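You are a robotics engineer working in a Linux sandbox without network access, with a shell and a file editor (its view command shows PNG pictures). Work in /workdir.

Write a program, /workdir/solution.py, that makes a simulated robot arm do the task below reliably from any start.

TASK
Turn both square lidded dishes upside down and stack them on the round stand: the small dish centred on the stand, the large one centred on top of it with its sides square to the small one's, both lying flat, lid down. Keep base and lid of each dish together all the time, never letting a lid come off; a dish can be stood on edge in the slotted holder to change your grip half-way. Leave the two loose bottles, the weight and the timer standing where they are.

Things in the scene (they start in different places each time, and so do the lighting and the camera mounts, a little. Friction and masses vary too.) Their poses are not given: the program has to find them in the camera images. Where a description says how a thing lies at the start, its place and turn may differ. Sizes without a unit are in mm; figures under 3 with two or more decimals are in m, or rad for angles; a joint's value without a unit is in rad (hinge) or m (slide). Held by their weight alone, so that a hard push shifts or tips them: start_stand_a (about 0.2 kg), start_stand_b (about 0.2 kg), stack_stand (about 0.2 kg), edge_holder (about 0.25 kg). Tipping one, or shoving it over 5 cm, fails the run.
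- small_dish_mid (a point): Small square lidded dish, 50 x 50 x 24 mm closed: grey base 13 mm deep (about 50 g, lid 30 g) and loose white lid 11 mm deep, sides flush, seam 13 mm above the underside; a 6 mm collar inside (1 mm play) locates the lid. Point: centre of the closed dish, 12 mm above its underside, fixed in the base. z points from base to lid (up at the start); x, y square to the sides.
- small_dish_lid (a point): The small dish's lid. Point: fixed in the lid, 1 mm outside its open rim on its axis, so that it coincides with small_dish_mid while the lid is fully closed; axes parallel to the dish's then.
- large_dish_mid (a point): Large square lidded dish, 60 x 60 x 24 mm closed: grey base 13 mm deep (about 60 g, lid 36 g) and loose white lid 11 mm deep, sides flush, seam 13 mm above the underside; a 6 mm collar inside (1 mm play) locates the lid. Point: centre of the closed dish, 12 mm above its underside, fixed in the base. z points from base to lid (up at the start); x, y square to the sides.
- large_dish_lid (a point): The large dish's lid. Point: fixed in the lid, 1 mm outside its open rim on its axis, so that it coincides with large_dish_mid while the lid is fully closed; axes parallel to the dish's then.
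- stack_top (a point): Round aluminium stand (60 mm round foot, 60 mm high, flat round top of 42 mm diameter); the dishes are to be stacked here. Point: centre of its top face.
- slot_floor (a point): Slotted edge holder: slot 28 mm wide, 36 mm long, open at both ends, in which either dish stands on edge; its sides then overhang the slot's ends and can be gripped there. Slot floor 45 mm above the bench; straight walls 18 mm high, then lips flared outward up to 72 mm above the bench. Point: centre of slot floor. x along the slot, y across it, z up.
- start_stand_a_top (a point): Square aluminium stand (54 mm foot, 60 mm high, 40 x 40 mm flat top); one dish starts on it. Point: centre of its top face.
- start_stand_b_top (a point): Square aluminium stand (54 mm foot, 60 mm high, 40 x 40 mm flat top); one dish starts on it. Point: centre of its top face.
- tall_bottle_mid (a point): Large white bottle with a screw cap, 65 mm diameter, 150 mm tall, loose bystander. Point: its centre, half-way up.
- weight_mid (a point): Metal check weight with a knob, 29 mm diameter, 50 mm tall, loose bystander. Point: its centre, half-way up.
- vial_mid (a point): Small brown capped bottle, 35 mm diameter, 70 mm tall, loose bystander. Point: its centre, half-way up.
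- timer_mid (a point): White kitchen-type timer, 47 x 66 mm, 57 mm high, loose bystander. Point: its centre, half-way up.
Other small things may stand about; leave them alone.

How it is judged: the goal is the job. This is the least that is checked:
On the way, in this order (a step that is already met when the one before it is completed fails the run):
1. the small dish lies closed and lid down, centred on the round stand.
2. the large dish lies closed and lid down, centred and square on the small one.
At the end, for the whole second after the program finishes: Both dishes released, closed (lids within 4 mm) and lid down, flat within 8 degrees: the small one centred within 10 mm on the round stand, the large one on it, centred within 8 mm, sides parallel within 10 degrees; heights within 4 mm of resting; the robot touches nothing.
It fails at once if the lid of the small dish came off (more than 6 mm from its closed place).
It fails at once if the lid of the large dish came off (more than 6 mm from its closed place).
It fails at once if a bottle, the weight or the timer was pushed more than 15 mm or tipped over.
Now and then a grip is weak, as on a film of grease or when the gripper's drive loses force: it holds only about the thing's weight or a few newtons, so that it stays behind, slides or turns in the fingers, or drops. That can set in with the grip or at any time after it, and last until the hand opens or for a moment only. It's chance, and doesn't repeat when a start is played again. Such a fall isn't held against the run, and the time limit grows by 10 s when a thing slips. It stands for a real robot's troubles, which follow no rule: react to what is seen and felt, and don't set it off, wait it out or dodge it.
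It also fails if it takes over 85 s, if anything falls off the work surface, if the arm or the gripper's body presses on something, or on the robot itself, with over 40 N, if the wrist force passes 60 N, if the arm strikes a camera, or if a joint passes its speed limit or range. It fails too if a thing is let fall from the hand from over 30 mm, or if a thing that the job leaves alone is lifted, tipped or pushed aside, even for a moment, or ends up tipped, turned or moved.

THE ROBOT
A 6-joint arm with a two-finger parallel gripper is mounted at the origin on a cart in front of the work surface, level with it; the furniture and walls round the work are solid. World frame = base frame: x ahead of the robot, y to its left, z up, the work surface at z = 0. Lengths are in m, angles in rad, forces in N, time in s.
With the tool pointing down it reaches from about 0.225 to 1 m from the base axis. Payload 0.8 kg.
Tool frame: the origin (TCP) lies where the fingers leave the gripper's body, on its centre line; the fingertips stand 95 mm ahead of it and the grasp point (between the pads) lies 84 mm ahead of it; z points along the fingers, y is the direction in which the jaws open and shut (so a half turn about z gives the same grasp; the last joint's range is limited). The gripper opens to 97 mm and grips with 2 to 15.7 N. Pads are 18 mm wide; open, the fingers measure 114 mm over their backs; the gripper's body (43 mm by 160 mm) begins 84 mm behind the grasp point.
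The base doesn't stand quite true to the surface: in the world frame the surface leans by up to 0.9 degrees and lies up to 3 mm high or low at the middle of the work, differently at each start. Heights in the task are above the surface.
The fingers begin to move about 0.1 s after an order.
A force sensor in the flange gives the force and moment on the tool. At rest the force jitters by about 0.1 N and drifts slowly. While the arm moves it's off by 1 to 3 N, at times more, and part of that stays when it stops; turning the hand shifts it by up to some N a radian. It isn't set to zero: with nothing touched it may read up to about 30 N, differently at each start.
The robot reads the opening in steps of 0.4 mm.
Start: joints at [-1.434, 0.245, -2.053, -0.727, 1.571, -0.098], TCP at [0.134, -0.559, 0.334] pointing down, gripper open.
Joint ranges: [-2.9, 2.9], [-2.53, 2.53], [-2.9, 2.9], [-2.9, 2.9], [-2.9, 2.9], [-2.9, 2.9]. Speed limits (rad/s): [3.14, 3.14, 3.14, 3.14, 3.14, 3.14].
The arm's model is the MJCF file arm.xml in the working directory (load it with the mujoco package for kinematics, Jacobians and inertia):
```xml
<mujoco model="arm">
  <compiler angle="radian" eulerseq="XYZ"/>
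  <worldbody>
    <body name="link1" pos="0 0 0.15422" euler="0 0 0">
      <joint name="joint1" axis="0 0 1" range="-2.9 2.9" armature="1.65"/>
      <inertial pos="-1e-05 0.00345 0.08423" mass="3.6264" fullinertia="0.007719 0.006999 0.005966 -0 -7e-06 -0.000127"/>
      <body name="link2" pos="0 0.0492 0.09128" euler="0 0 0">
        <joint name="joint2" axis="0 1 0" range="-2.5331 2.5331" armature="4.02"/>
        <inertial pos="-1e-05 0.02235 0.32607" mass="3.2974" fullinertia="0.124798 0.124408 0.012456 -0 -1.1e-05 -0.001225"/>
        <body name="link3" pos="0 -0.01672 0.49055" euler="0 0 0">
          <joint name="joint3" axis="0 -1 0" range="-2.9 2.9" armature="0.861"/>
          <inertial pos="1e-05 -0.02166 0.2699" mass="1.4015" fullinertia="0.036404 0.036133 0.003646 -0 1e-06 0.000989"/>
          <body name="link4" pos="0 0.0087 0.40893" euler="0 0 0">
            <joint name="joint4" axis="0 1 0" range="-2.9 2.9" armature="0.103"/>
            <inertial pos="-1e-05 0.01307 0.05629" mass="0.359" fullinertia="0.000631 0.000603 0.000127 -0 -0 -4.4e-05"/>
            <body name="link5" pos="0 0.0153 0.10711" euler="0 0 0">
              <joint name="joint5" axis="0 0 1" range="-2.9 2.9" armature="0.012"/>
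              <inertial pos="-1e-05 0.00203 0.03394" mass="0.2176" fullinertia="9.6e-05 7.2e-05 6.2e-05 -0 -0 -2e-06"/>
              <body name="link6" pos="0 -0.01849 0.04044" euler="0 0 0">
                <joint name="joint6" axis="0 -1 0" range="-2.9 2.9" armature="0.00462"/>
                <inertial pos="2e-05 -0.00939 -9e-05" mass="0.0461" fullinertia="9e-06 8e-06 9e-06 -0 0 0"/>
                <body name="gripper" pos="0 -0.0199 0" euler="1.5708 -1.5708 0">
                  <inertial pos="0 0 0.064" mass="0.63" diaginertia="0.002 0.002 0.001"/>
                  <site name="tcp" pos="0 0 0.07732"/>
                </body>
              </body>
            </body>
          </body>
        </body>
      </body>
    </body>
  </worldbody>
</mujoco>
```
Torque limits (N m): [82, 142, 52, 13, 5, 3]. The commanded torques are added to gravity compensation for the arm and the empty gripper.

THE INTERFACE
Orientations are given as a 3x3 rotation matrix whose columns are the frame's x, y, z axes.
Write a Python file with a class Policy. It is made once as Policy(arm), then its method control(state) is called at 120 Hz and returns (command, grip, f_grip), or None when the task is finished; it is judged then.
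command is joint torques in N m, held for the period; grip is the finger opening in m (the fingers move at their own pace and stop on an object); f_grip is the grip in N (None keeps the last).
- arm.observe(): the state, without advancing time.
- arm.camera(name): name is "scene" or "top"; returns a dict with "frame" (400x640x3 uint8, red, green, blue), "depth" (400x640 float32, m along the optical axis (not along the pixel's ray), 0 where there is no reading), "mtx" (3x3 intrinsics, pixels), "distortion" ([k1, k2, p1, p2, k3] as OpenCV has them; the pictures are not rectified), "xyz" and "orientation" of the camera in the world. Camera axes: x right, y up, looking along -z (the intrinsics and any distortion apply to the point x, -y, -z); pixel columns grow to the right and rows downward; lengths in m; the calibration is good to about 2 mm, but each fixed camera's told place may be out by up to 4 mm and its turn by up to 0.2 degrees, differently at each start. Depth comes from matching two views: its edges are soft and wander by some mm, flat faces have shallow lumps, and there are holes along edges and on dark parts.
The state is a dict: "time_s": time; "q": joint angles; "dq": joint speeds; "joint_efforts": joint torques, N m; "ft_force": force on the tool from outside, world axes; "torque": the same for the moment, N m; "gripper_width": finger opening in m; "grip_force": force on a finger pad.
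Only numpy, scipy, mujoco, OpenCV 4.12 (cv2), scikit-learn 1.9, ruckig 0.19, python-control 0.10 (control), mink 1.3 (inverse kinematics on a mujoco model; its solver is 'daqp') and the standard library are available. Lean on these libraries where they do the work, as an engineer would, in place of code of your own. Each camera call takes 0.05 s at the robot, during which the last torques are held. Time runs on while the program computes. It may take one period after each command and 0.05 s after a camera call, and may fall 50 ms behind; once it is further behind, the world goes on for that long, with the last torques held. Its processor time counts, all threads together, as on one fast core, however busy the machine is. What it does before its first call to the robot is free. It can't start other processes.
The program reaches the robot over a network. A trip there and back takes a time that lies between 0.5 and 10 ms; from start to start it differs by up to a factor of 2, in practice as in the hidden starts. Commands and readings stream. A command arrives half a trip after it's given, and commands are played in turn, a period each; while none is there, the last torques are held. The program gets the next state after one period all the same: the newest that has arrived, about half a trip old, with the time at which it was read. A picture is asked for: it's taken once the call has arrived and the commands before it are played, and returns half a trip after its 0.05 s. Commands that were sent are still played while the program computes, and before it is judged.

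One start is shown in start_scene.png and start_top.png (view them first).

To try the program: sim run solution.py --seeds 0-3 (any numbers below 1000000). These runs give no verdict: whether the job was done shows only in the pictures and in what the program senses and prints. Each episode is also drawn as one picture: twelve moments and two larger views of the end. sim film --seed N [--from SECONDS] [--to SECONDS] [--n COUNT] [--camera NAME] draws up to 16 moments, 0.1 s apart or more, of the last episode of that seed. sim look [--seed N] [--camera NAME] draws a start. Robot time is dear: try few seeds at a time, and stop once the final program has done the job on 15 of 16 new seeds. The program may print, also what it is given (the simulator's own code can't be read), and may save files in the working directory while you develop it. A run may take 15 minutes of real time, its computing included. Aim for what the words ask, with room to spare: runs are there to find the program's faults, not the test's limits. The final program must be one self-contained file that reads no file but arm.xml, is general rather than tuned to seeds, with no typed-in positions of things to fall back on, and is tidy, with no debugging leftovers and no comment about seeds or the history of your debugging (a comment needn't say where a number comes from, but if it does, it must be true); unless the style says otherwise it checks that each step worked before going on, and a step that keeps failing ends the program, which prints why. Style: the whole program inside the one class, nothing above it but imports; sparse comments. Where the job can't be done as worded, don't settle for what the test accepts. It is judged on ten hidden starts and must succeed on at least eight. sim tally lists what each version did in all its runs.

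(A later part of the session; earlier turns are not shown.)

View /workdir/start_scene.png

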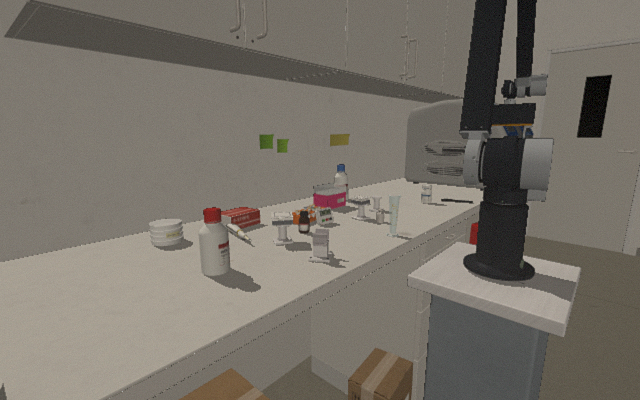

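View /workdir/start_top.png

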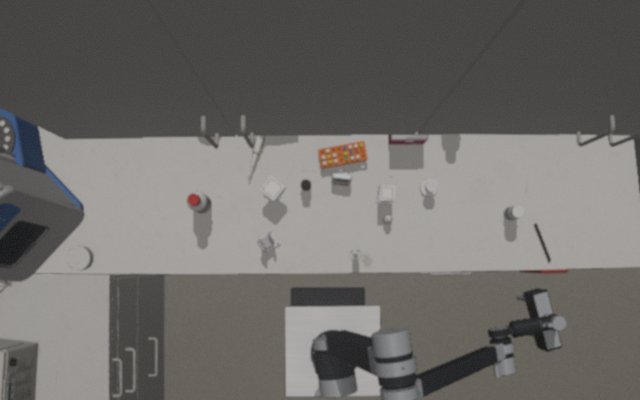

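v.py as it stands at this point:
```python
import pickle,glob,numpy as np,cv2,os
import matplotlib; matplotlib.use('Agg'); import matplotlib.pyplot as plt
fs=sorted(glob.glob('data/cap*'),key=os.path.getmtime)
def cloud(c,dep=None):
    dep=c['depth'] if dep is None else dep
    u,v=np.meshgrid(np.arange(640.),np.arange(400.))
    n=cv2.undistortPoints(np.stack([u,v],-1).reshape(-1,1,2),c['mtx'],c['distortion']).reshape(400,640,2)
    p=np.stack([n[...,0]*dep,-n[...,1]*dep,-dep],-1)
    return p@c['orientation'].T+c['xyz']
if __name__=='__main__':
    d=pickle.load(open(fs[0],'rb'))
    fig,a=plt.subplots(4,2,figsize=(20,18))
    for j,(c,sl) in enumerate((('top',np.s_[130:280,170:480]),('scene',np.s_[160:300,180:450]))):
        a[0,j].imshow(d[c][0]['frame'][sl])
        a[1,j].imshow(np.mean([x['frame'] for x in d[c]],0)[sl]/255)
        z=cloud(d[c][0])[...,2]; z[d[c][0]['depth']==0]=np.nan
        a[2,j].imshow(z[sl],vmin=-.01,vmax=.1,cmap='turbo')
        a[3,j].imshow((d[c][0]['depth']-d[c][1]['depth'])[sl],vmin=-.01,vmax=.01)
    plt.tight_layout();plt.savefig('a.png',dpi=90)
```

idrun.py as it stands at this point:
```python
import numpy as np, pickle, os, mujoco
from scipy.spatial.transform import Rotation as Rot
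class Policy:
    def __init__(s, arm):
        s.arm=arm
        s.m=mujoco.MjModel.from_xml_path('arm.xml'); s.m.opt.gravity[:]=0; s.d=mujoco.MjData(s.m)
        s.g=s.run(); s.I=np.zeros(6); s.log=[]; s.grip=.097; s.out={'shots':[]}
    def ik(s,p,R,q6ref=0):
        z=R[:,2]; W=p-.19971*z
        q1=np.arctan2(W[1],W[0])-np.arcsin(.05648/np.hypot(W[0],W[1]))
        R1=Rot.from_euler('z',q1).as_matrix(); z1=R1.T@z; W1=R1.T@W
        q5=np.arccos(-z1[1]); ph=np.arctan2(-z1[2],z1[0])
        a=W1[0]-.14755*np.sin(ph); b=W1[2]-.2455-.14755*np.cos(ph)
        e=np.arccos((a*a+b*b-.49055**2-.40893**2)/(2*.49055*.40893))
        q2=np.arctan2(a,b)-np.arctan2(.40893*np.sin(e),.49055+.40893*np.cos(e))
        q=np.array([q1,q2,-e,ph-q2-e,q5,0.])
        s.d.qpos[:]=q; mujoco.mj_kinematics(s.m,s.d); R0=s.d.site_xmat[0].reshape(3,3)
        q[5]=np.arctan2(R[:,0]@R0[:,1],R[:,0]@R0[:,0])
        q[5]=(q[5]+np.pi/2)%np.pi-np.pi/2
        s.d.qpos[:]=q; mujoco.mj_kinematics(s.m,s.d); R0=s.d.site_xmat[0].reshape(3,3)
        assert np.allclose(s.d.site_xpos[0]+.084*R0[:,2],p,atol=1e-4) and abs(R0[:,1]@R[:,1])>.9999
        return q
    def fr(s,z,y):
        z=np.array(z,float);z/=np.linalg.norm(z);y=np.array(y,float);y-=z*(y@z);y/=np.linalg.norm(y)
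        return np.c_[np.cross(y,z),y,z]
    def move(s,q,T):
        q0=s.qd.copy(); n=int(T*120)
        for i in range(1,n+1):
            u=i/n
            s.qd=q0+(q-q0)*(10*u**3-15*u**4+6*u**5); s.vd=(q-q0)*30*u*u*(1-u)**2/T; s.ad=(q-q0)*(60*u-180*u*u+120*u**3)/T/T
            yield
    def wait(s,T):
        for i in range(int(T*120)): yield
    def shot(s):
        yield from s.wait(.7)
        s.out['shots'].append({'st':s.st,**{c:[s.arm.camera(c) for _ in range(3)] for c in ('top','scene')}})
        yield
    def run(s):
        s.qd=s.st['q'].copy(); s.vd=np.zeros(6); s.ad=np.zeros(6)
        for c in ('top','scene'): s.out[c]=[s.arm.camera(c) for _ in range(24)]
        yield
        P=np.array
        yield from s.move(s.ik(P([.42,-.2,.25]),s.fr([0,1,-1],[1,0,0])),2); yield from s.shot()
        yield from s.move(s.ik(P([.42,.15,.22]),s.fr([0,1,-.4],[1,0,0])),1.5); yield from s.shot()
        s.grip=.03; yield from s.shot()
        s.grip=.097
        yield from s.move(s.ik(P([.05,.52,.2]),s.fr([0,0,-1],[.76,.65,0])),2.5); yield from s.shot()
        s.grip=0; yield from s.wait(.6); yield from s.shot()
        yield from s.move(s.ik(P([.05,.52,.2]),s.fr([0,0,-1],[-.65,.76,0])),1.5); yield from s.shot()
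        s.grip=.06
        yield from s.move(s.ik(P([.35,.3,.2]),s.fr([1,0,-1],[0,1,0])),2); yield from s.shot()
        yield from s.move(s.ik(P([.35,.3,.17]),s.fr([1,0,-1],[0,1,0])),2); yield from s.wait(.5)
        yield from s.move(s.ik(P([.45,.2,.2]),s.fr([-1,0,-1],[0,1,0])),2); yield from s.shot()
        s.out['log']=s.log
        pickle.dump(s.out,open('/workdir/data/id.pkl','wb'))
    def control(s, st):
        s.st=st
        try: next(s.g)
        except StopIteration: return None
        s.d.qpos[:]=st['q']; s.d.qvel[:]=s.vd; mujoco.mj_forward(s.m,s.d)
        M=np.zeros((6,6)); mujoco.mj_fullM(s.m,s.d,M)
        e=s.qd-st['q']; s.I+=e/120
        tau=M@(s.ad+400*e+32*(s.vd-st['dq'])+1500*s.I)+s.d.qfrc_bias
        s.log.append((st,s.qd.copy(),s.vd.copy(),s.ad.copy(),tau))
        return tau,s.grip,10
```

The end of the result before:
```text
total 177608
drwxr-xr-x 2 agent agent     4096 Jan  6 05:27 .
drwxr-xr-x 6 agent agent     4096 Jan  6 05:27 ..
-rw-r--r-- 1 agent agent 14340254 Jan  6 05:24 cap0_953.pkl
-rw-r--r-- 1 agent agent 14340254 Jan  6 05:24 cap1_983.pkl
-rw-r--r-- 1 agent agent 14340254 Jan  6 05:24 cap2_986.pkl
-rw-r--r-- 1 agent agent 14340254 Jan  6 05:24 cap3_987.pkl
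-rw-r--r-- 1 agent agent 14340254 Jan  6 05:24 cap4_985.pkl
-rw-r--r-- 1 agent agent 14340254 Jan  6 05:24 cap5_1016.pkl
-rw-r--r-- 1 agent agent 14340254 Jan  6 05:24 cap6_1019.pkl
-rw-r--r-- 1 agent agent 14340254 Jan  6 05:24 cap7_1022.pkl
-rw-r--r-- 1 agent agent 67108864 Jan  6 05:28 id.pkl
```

```bash
cd /workdir; python - <<'E'
s=open('idrun.py').read()
s=s.replace("[.35,.3,.2]","[.4,.3,.28]").replace("[.35,.3,.17]","[.4,.3,.25]").replace("[.45,.2,.2]),s.fr([-1,0,-1]","[.42,.2,.28]),s.fr([0,0,-1]")
s=s.replace("pickle.dump(s.out,open('/workdir/data/id.pkl','wb'))","""for k in ('top','scene','log'): pickle.dump(s.out[k],open('/workdir/data/id_%s.pkl'%k,'wb'))
        for i,x in enumerate(s.out['shots']): pickle.dump(x,open('/workdir/data/id_shot%d.pkl'%i,'wb'))""")
open('idrun.py','w').write(s)
E
rm data/id.pkl; sim run idrun.py --seeds 9; cat > v4.py <<'E'
from v import *
L=pickle.load(open('data/id_log.pkl','rb'))
t=np.array([l[0]['time_s'] for l in L]);q=np.array([l[0]['q'] for l in L]);dq=np.array([l[0]['dq'] for l in L])
qd,vd,ad,tau=[np.array([l[i] for l in L]) for i in (1,2,3,4)]
import mujoco
m=mujoco.MjModel.from_xml_path('arm.xml');m.opt.gravity[:]=0;d=mujoco.MjData(m)
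from scipy.ndimage import gaussian_filter1d as g
acc=g(dq,3,axis=0,order=1)*120;inv=[]
for i in range(len(t)):
    d.qpos[:]=q[i];d.qvel[:]=dq[i];d.qacc[:]=acc[i];mujoco.mj_inverse(m,d);inv.append(d.qfrc_inverse.copy())
res=np.roll(g(tau,3,axis=0),1,0)-inv
fig,a=plt.subplots(7,3,figsize=(22,20))
for j in range(6):
    a[j,0].plot(t,(qd-q)[:,j]*1e3);a[j,0].plot(t,vd[:,j]*10);a[j,0].grid();a[j,1].plot(t,tau[:,j]);a[j,2].plot(dq[:,j],res[:,j],'.',ms=2);a[j,2].grid()
a[6,0].plot(t,[l[0]['ft_force'] for l in L]);a[6,1].plot(t,[l[0]['gripper_width'] for l in L]);a[6,2].plot(t,[l[0]['torque'] for l in L])
plt.tight_layout();plt.savefig('a.png',dpi=85)
print(np.unique(np.diff(t).round(4),return_counts=True))
ims=[]
for i in range(8):
    s=pickle.load(open('data/id_shot%d.pkl'%i,'rb'));ims.append(np.hstack([s[c][0]['frame'] for c in('top','scene')]))
cv2.imwrite('b.png',np.vstack([ims[i] for i in (0,1,3,4,5)])[...,::-1])
E
python v4.py
```

View /workdir/a.png

View /workdir/b.png

```text
seed 9: ran (26.74 s, 0.26 s of it while the program computed)
  peaks (forces smoothed over 0.04 s; joint_speed as a share of its limit): {'wrist_N': 0.85, 'joint_speed': 0.67}
seed 9 drawn, picture: /workdir/pics/film_10_9.png
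1 run
(array([0.0083, 0.0084, 0.3083, 0.3166, 0.3167, 2.4583]), array([1616,  808,    1,    1,    5,    1]))
```

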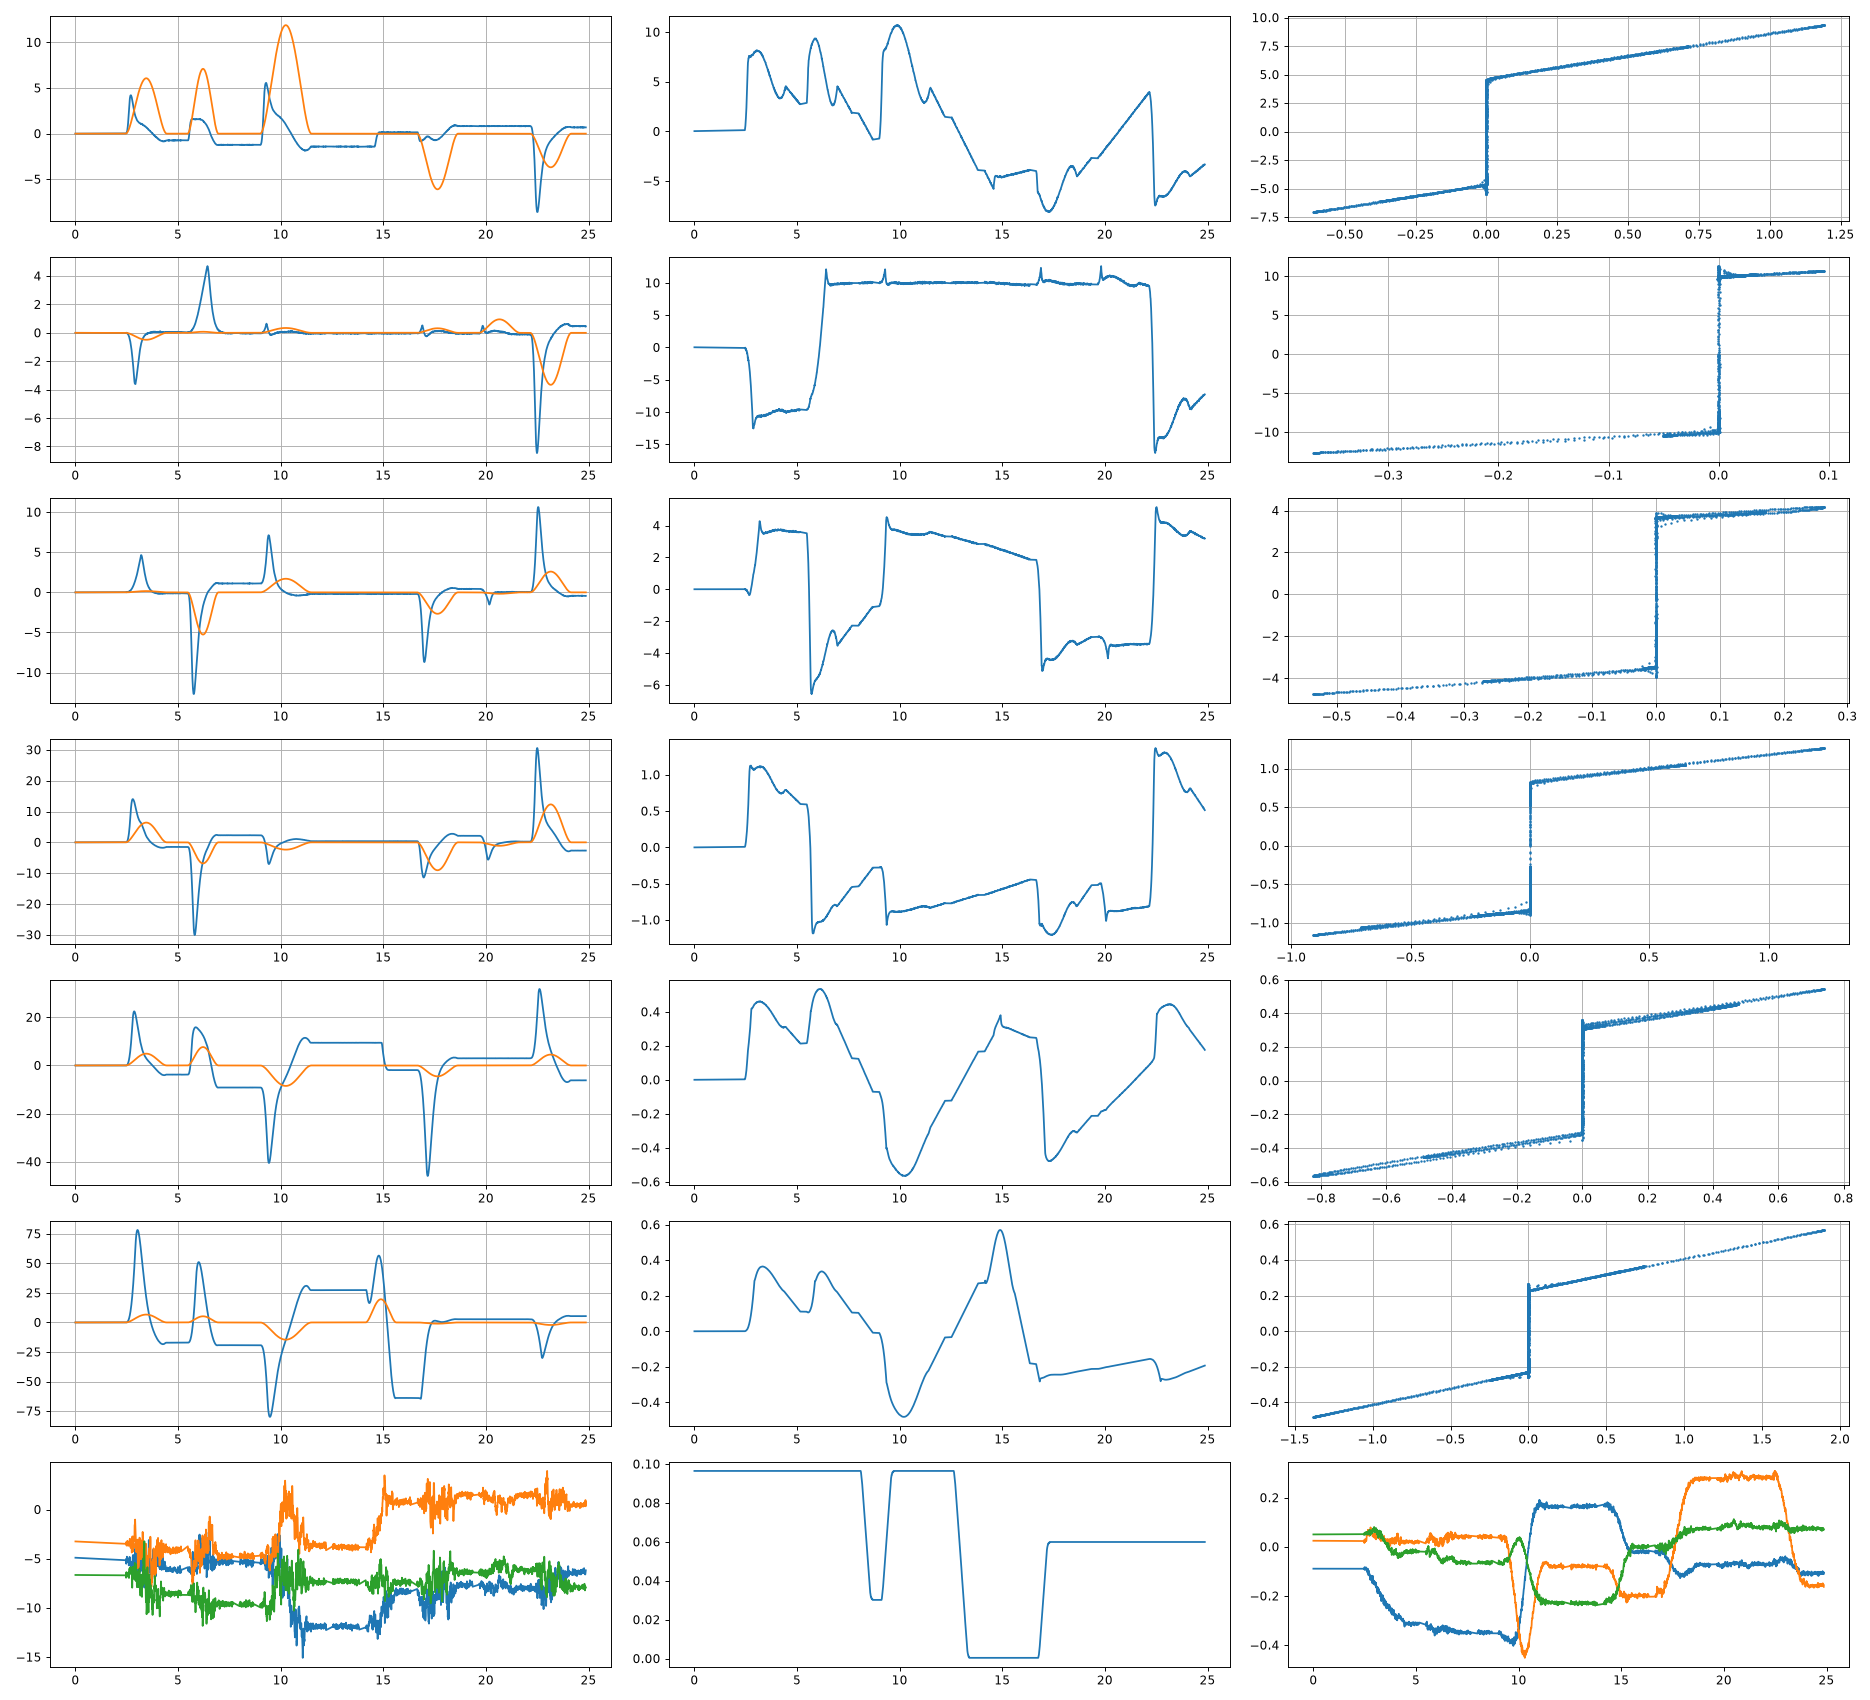

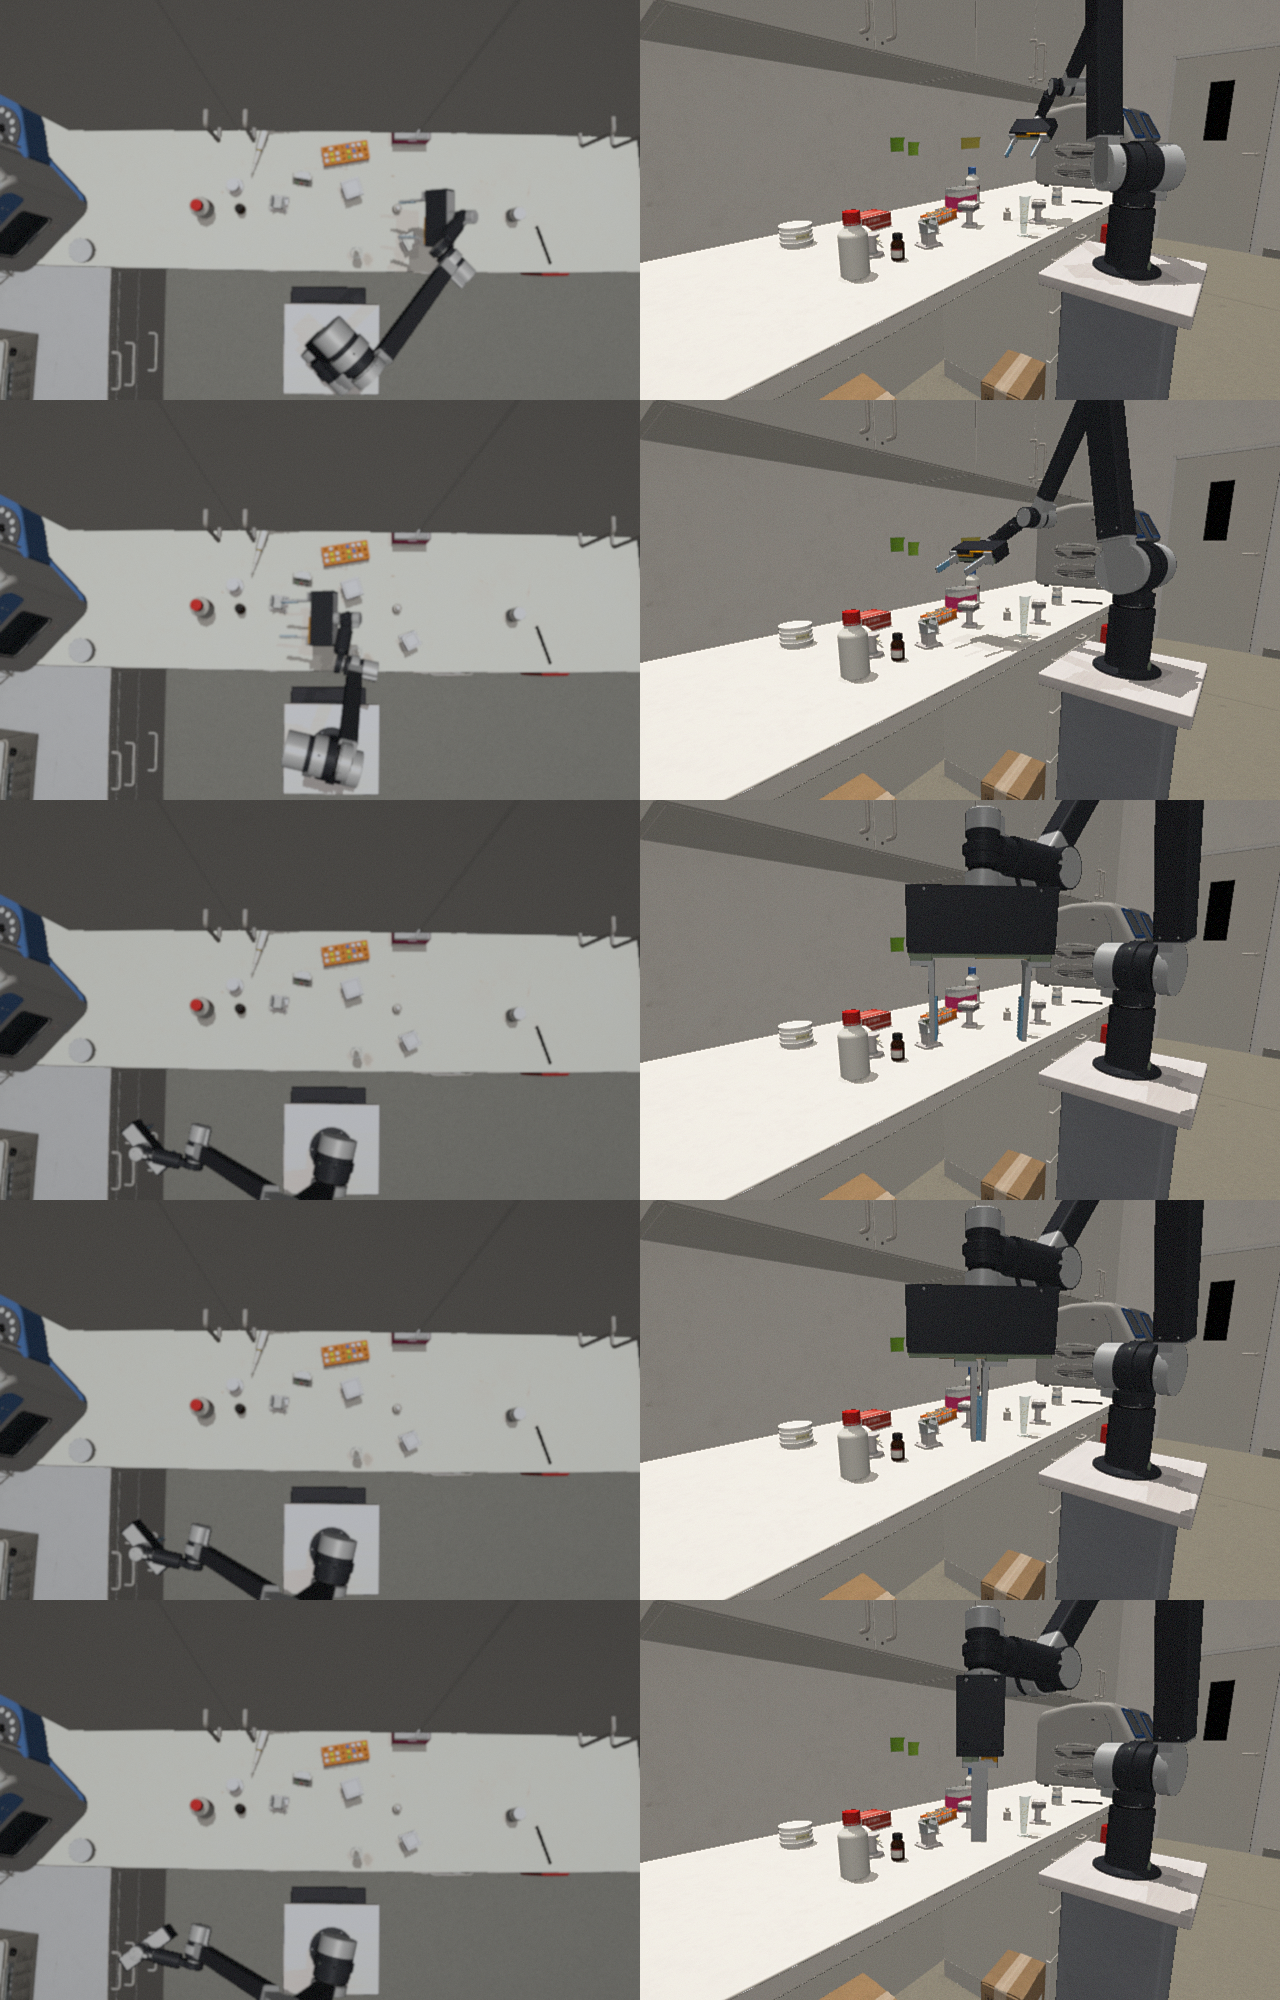

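```bash
cd /workdir; cat >> v.py <<'E'
import mujoco
_m=mujoco.MjModel.from_xml_path('arm.xml');_d=mujoco.MjData(_m)
def fk(q):
    _d.qpos[:]=q;mujoco.mj_kinematics(_m,_d);return _d.site_xpos[0].copy(),_d.site_xmat[0].reshape(3,3).copy()
def proj(c,P):
    p=(np.asarray(P)-c['xyz'])@c['orientation'];n=np.stack([p[...,0],-p[...,1]],-1)/-p[...,2:]
    n=n*(1+c['distortion'][0]*(n*n).sum(-1,keepdims=True))
    return n*c['mtx'][0,0]+c['mtx'][:2,2]
def rect(c,img,o,ex,ey,xs,ys):
    X,Y=np.meshgrid(xs,ys);uv=proj(c,o+X[...,None]*ex+Y[...,None]*ey).astype('f4')
    return cv2.remap(img,uv[...,0],uv[...,1],cv2.INTER_CUBIC)
E
cat > v5.py <<'E'
from v import *
fig,a=plt.subplots(2,3,figsize=(22,18));a=a.ravel()
for ax,(i,cam,u,off) in zip(a,((3,'scene',1,.0215),(3,'scene',1,0),(5,'scene',0,.08),(5,'scene',0,0),(1,'top',1,0),(4,'scene',1,0))):
    s=pickle.load(open('data/id_shot%d.pkl'%i,'rb'));p,R=fk(s['st']['q']);c=s[cam][0]
    n=R[:,1-u]*np.sign(R[:,1-u]@(c['xyz']-p))
    im=np.mean([x['frame'] for x in s[cam]],0).astype('f4')/255
    r=rect(c,im,p+n*off,R[:,u],R[:,2],np.linspace(-.11,.11,440),np.linspace(-.17,.11,560))
    ax.imshow(r.clip(0,1)**.6,extent=(-110,110,110,-170));ax.set_xticks(range(-100,101,20));ax.set_yticks(range(-160,101,20));ax.grid(alpha=.3)
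plt.tight_layout();plt.savefig('a.png',dpi=85)
fig,a=plt.subplots(4,1,figsize=(20,22))
T=pickle.load(open('data/id_top.pkl','rb'));S=pickle.load(open('data/id_scene.pkl','rb'))
for k,(C,sl) in enumerate(((T,np.s_[160:270,170:480]),(S,np.s_[180:290,180:450]))):
    D=np.array([x['depth'] for x in C]);n=(D>0).sum(0);z=cloud(C[0],D.sum(0)/np.maximum(n,1))[...,2];z[n<3]=np.nan
    a[2*k].imshow(z[sl],vmin=-.01,vmax=.1,cmap='turbo')
    im=np.mean([x['frame'] for x in C],0)[sl]/255
    a[2*k+1].imshow(((im-.35)*2.2).clip(0,1) if k==0 else im)
plt.tight_layout();plt.savefig('b.png',dpi=85)
E
python v5.py
```

View /workdir/a.png

View /workdir/b.png

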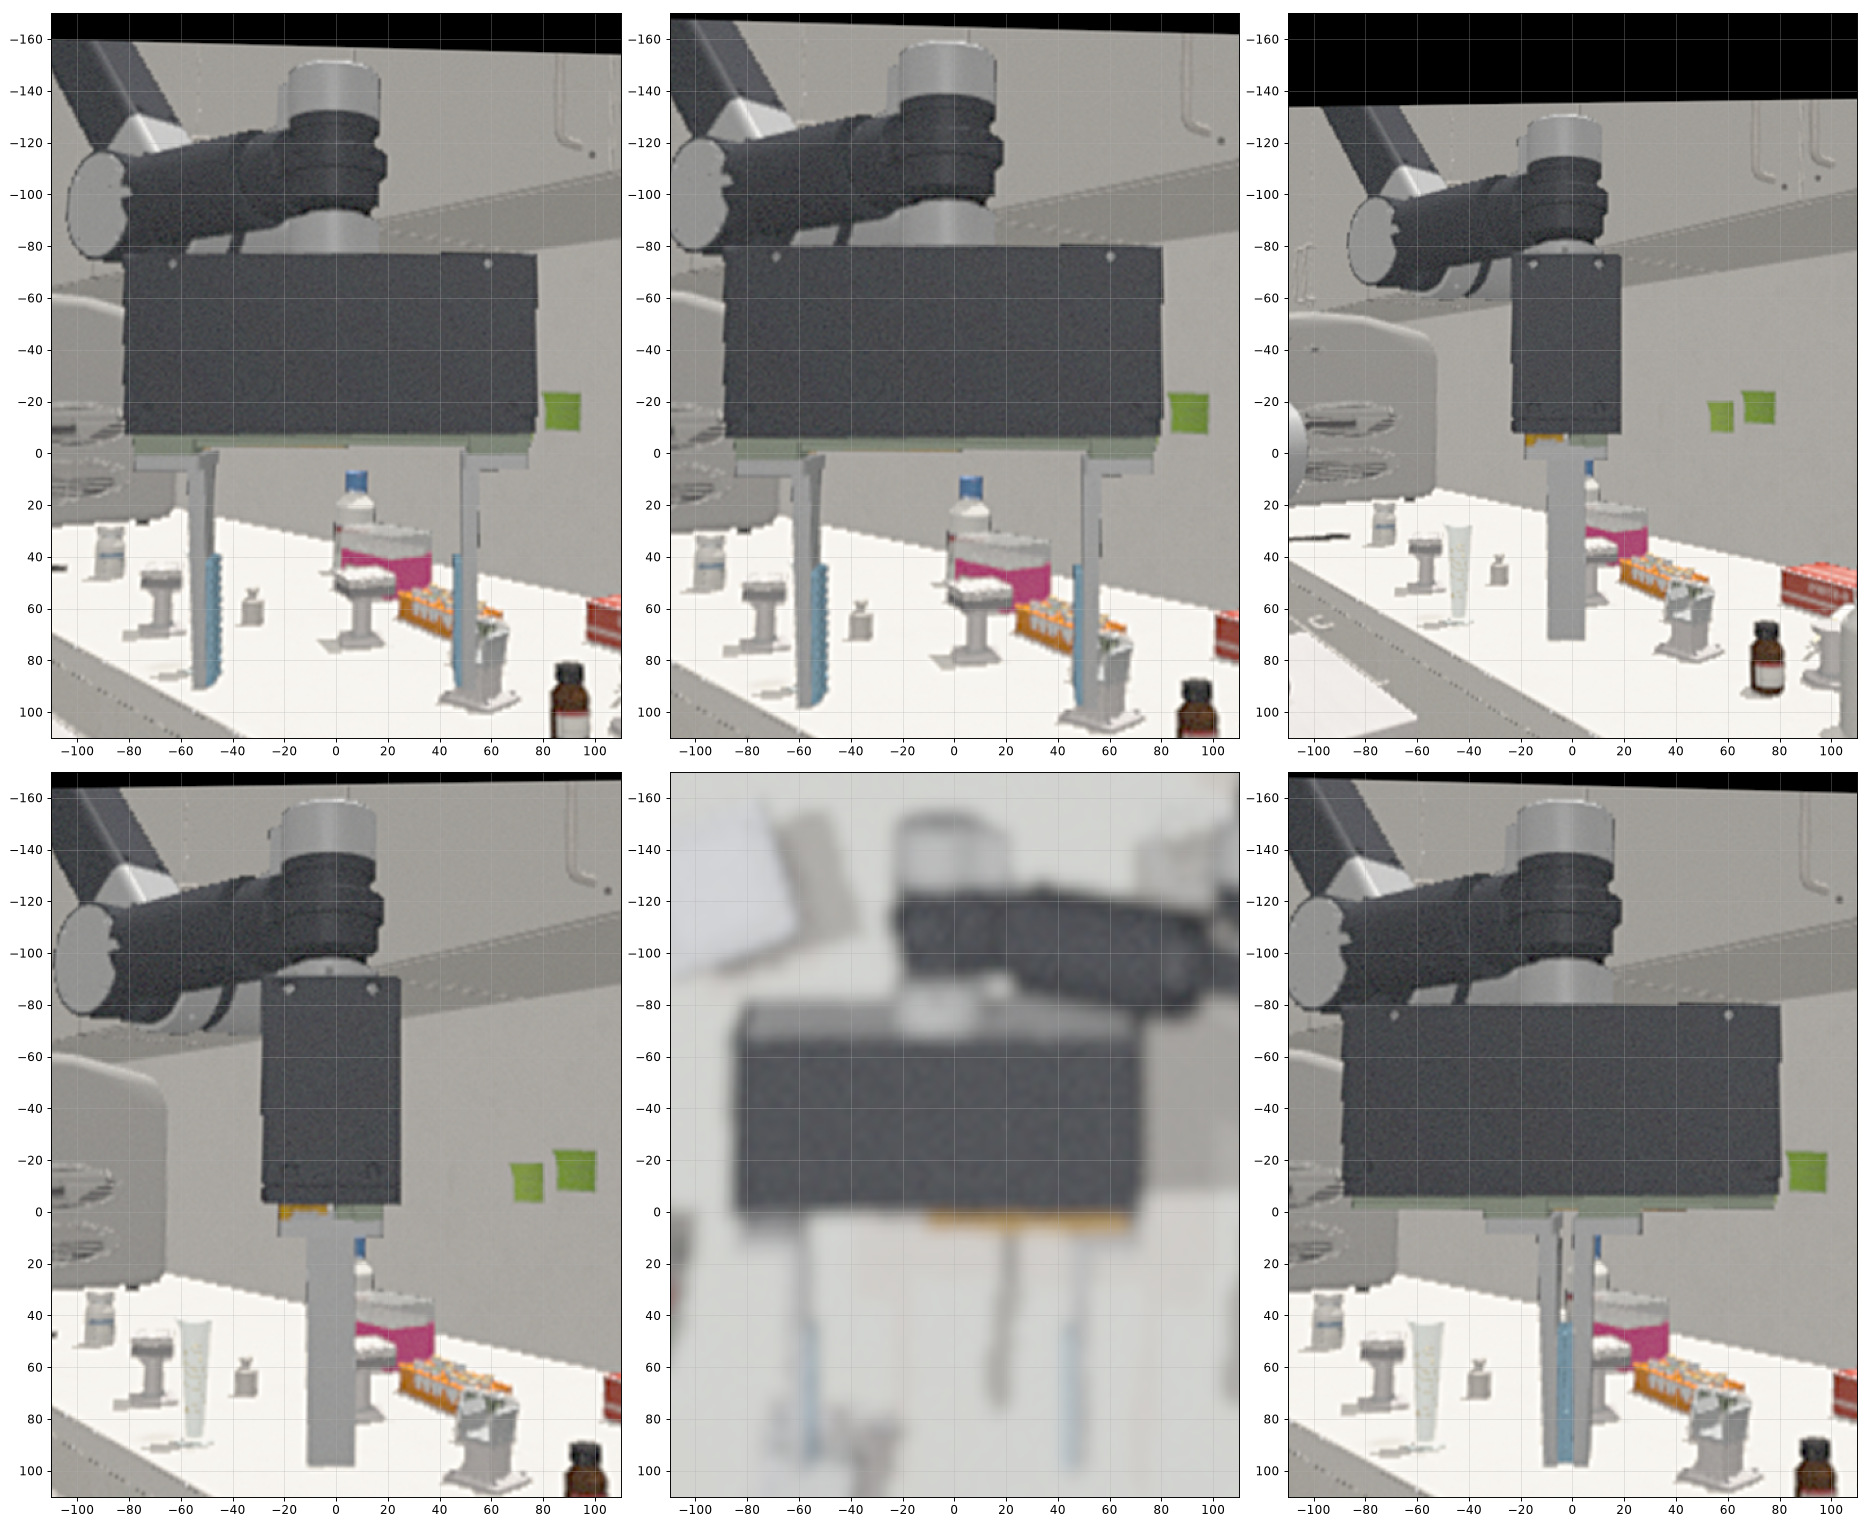

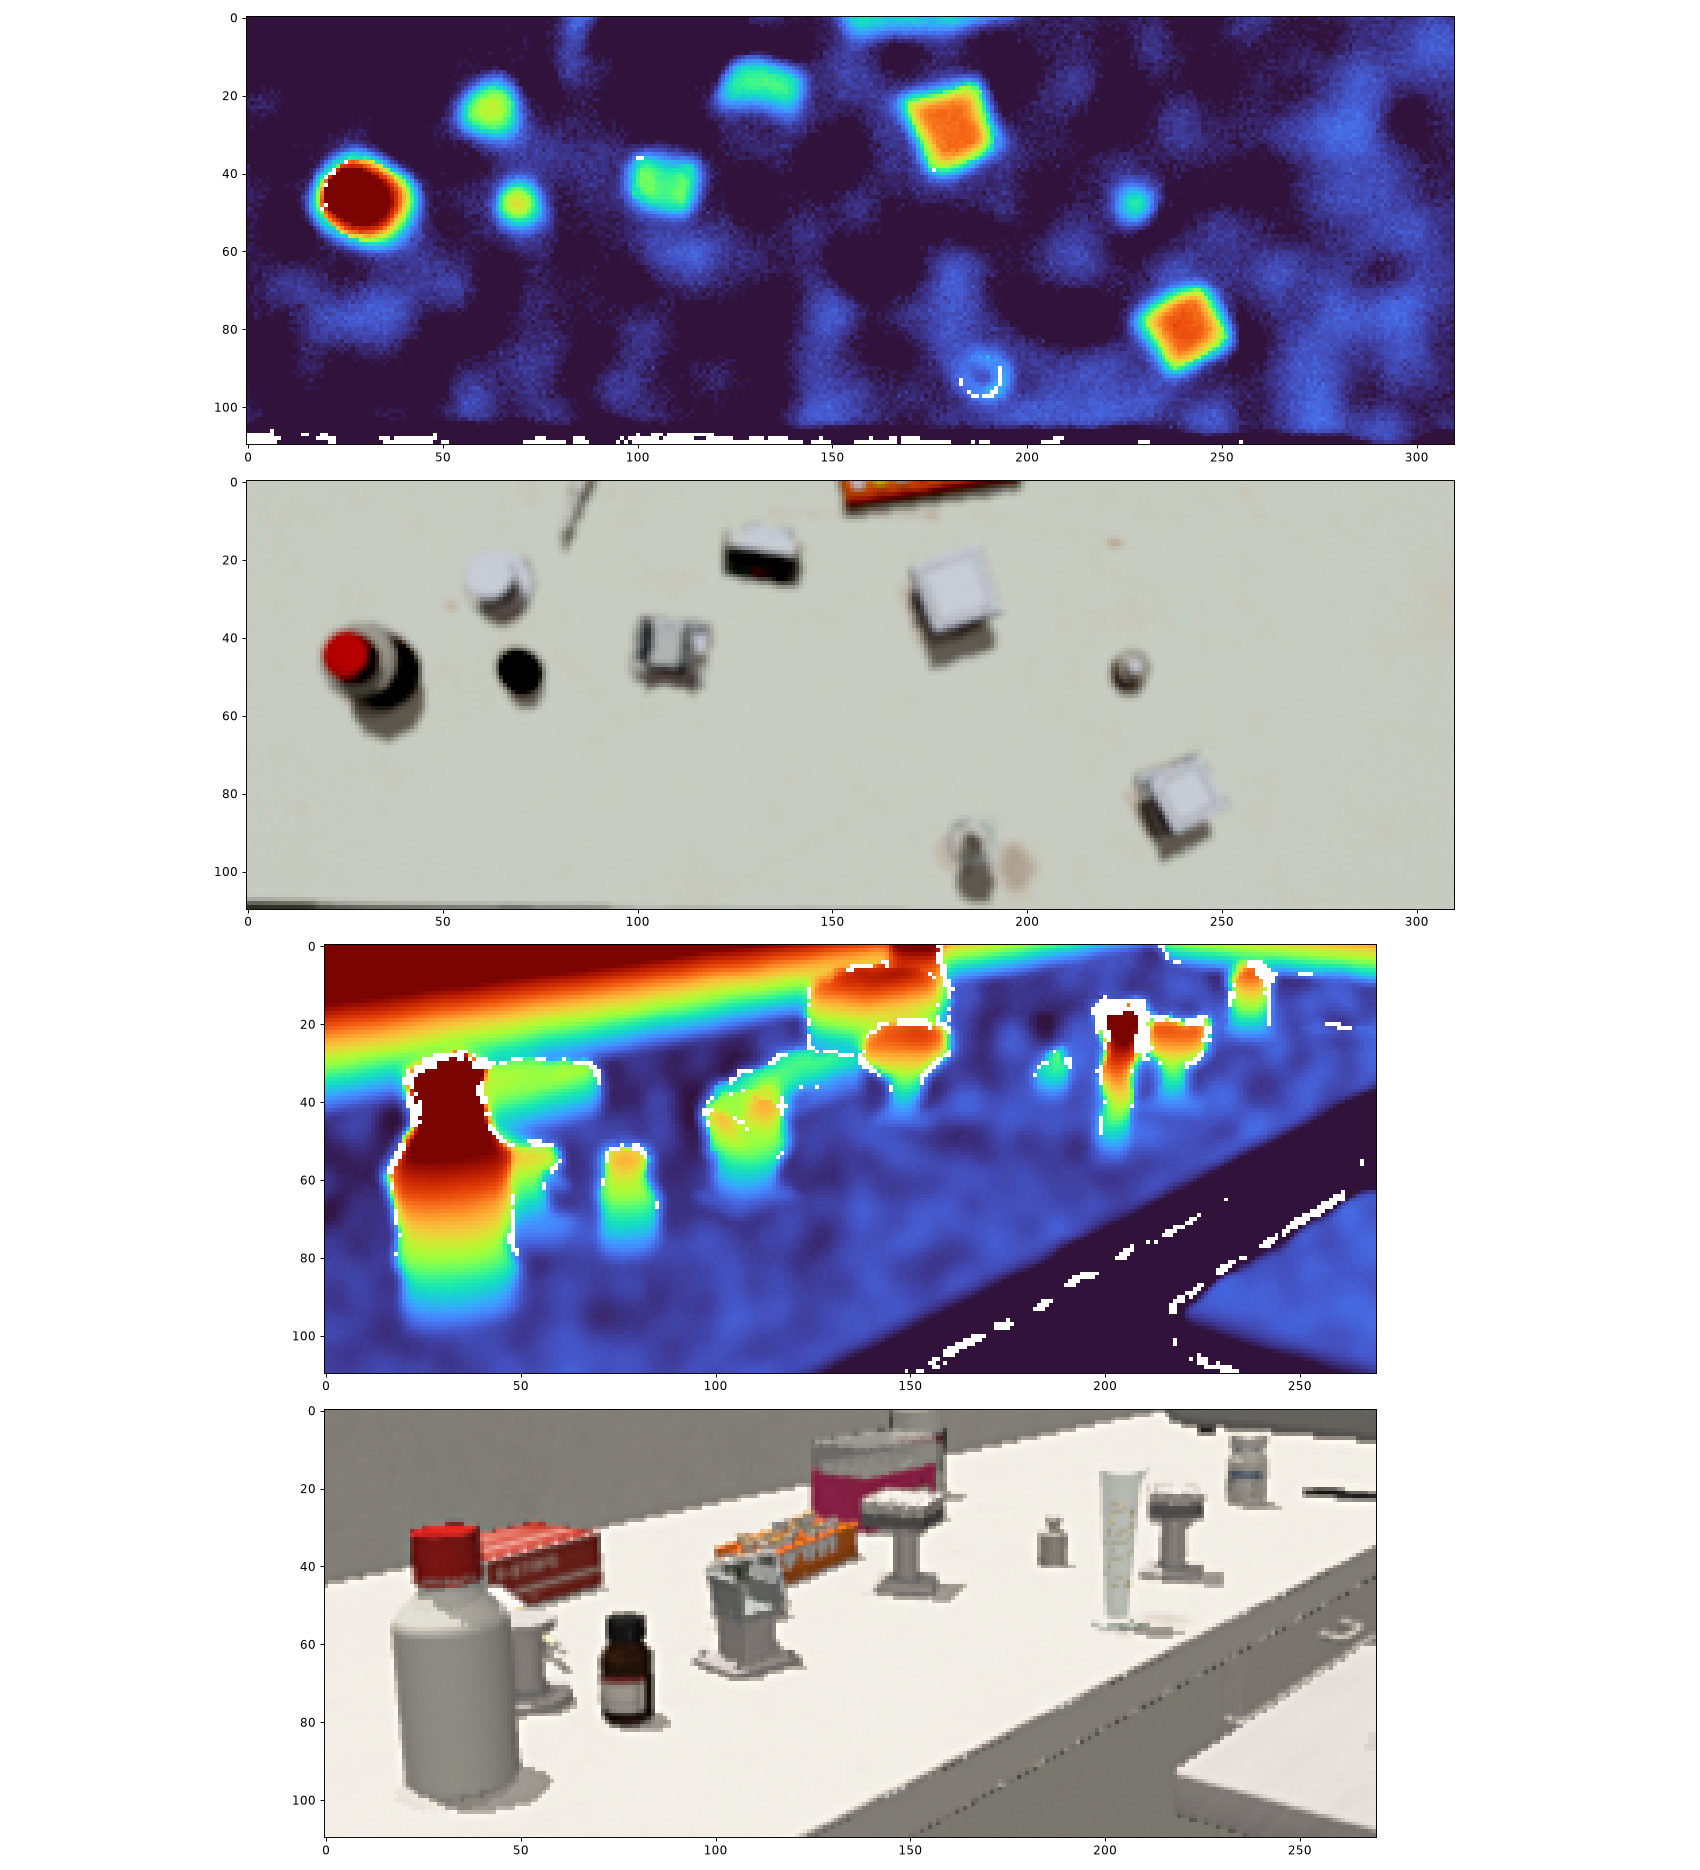

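```bash
cd /workdir; cat > v6.py <<'E'
from v import *
H=[(415,245),(265,290),(363,148),(280,243),(290,230),(343,222),(427,198),(373,264)]
fig,a=plt.subplots(4,4,figsize=(22,22));a=a.ravel()
for k,f in enumerate(sorted(fs)):
    d=pickle.load(open(f,'rb'));c=d['top'][0]
    u,v=H[k][0]/2.6+150,H[k][1]/2.6+120
    n=cv2.undistortPoints(np.array([[[u,v]]]),c['mtx'],c['distortion'])[0,0];r=c['orientation']@[n[0],-n[1],-1];p=c['xyz']+r*(.045-c['xyz'][2])/r[2]
    print(p)
    for j,cam in enumerate(('top','scene')):
        im=np.mean([x['frame'] for x in d[cam]],0)/255;uv=proj(d[cam][0],p);w=16 if j==0 else 24
        a[2*k+j].imshow(im,interpolation='lanczos');a[2*k+j].set_xlim(uv[0]-w,uv[0]+w);a[2*k+j].set_ylim(uv[1]+w,uv[1]-w)
plt.tight_layout();plt.savefig('a.png',dpi=80)
E
python v6.py; sim look --seed 1 --camera top; python -c "
import cv2;print(cv2.imread('pics/look_1.png').shape)"; ls pics
```

View /workdir/a.png

```text
[0.46269484 0.07568564 0.045     ]
[0.37898211 0.24758142 0.045     ]
[0.56709004 0.12925601 0.045     ]
[0.47683323 0.22468998 0.045     ]
[0.47044491 0.22480964 0.045     ]
[0.48355358 0.15278967 0.045     ]
[0.50287539 0.03888405 0.045     ]
[0.41859619 0.09421484 0.045     ]
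picture: /workdir/pics/look_3.png
(400, 640, 3)
film_10_9.png
film_9_8.png
look_1.png
look_3.png
```

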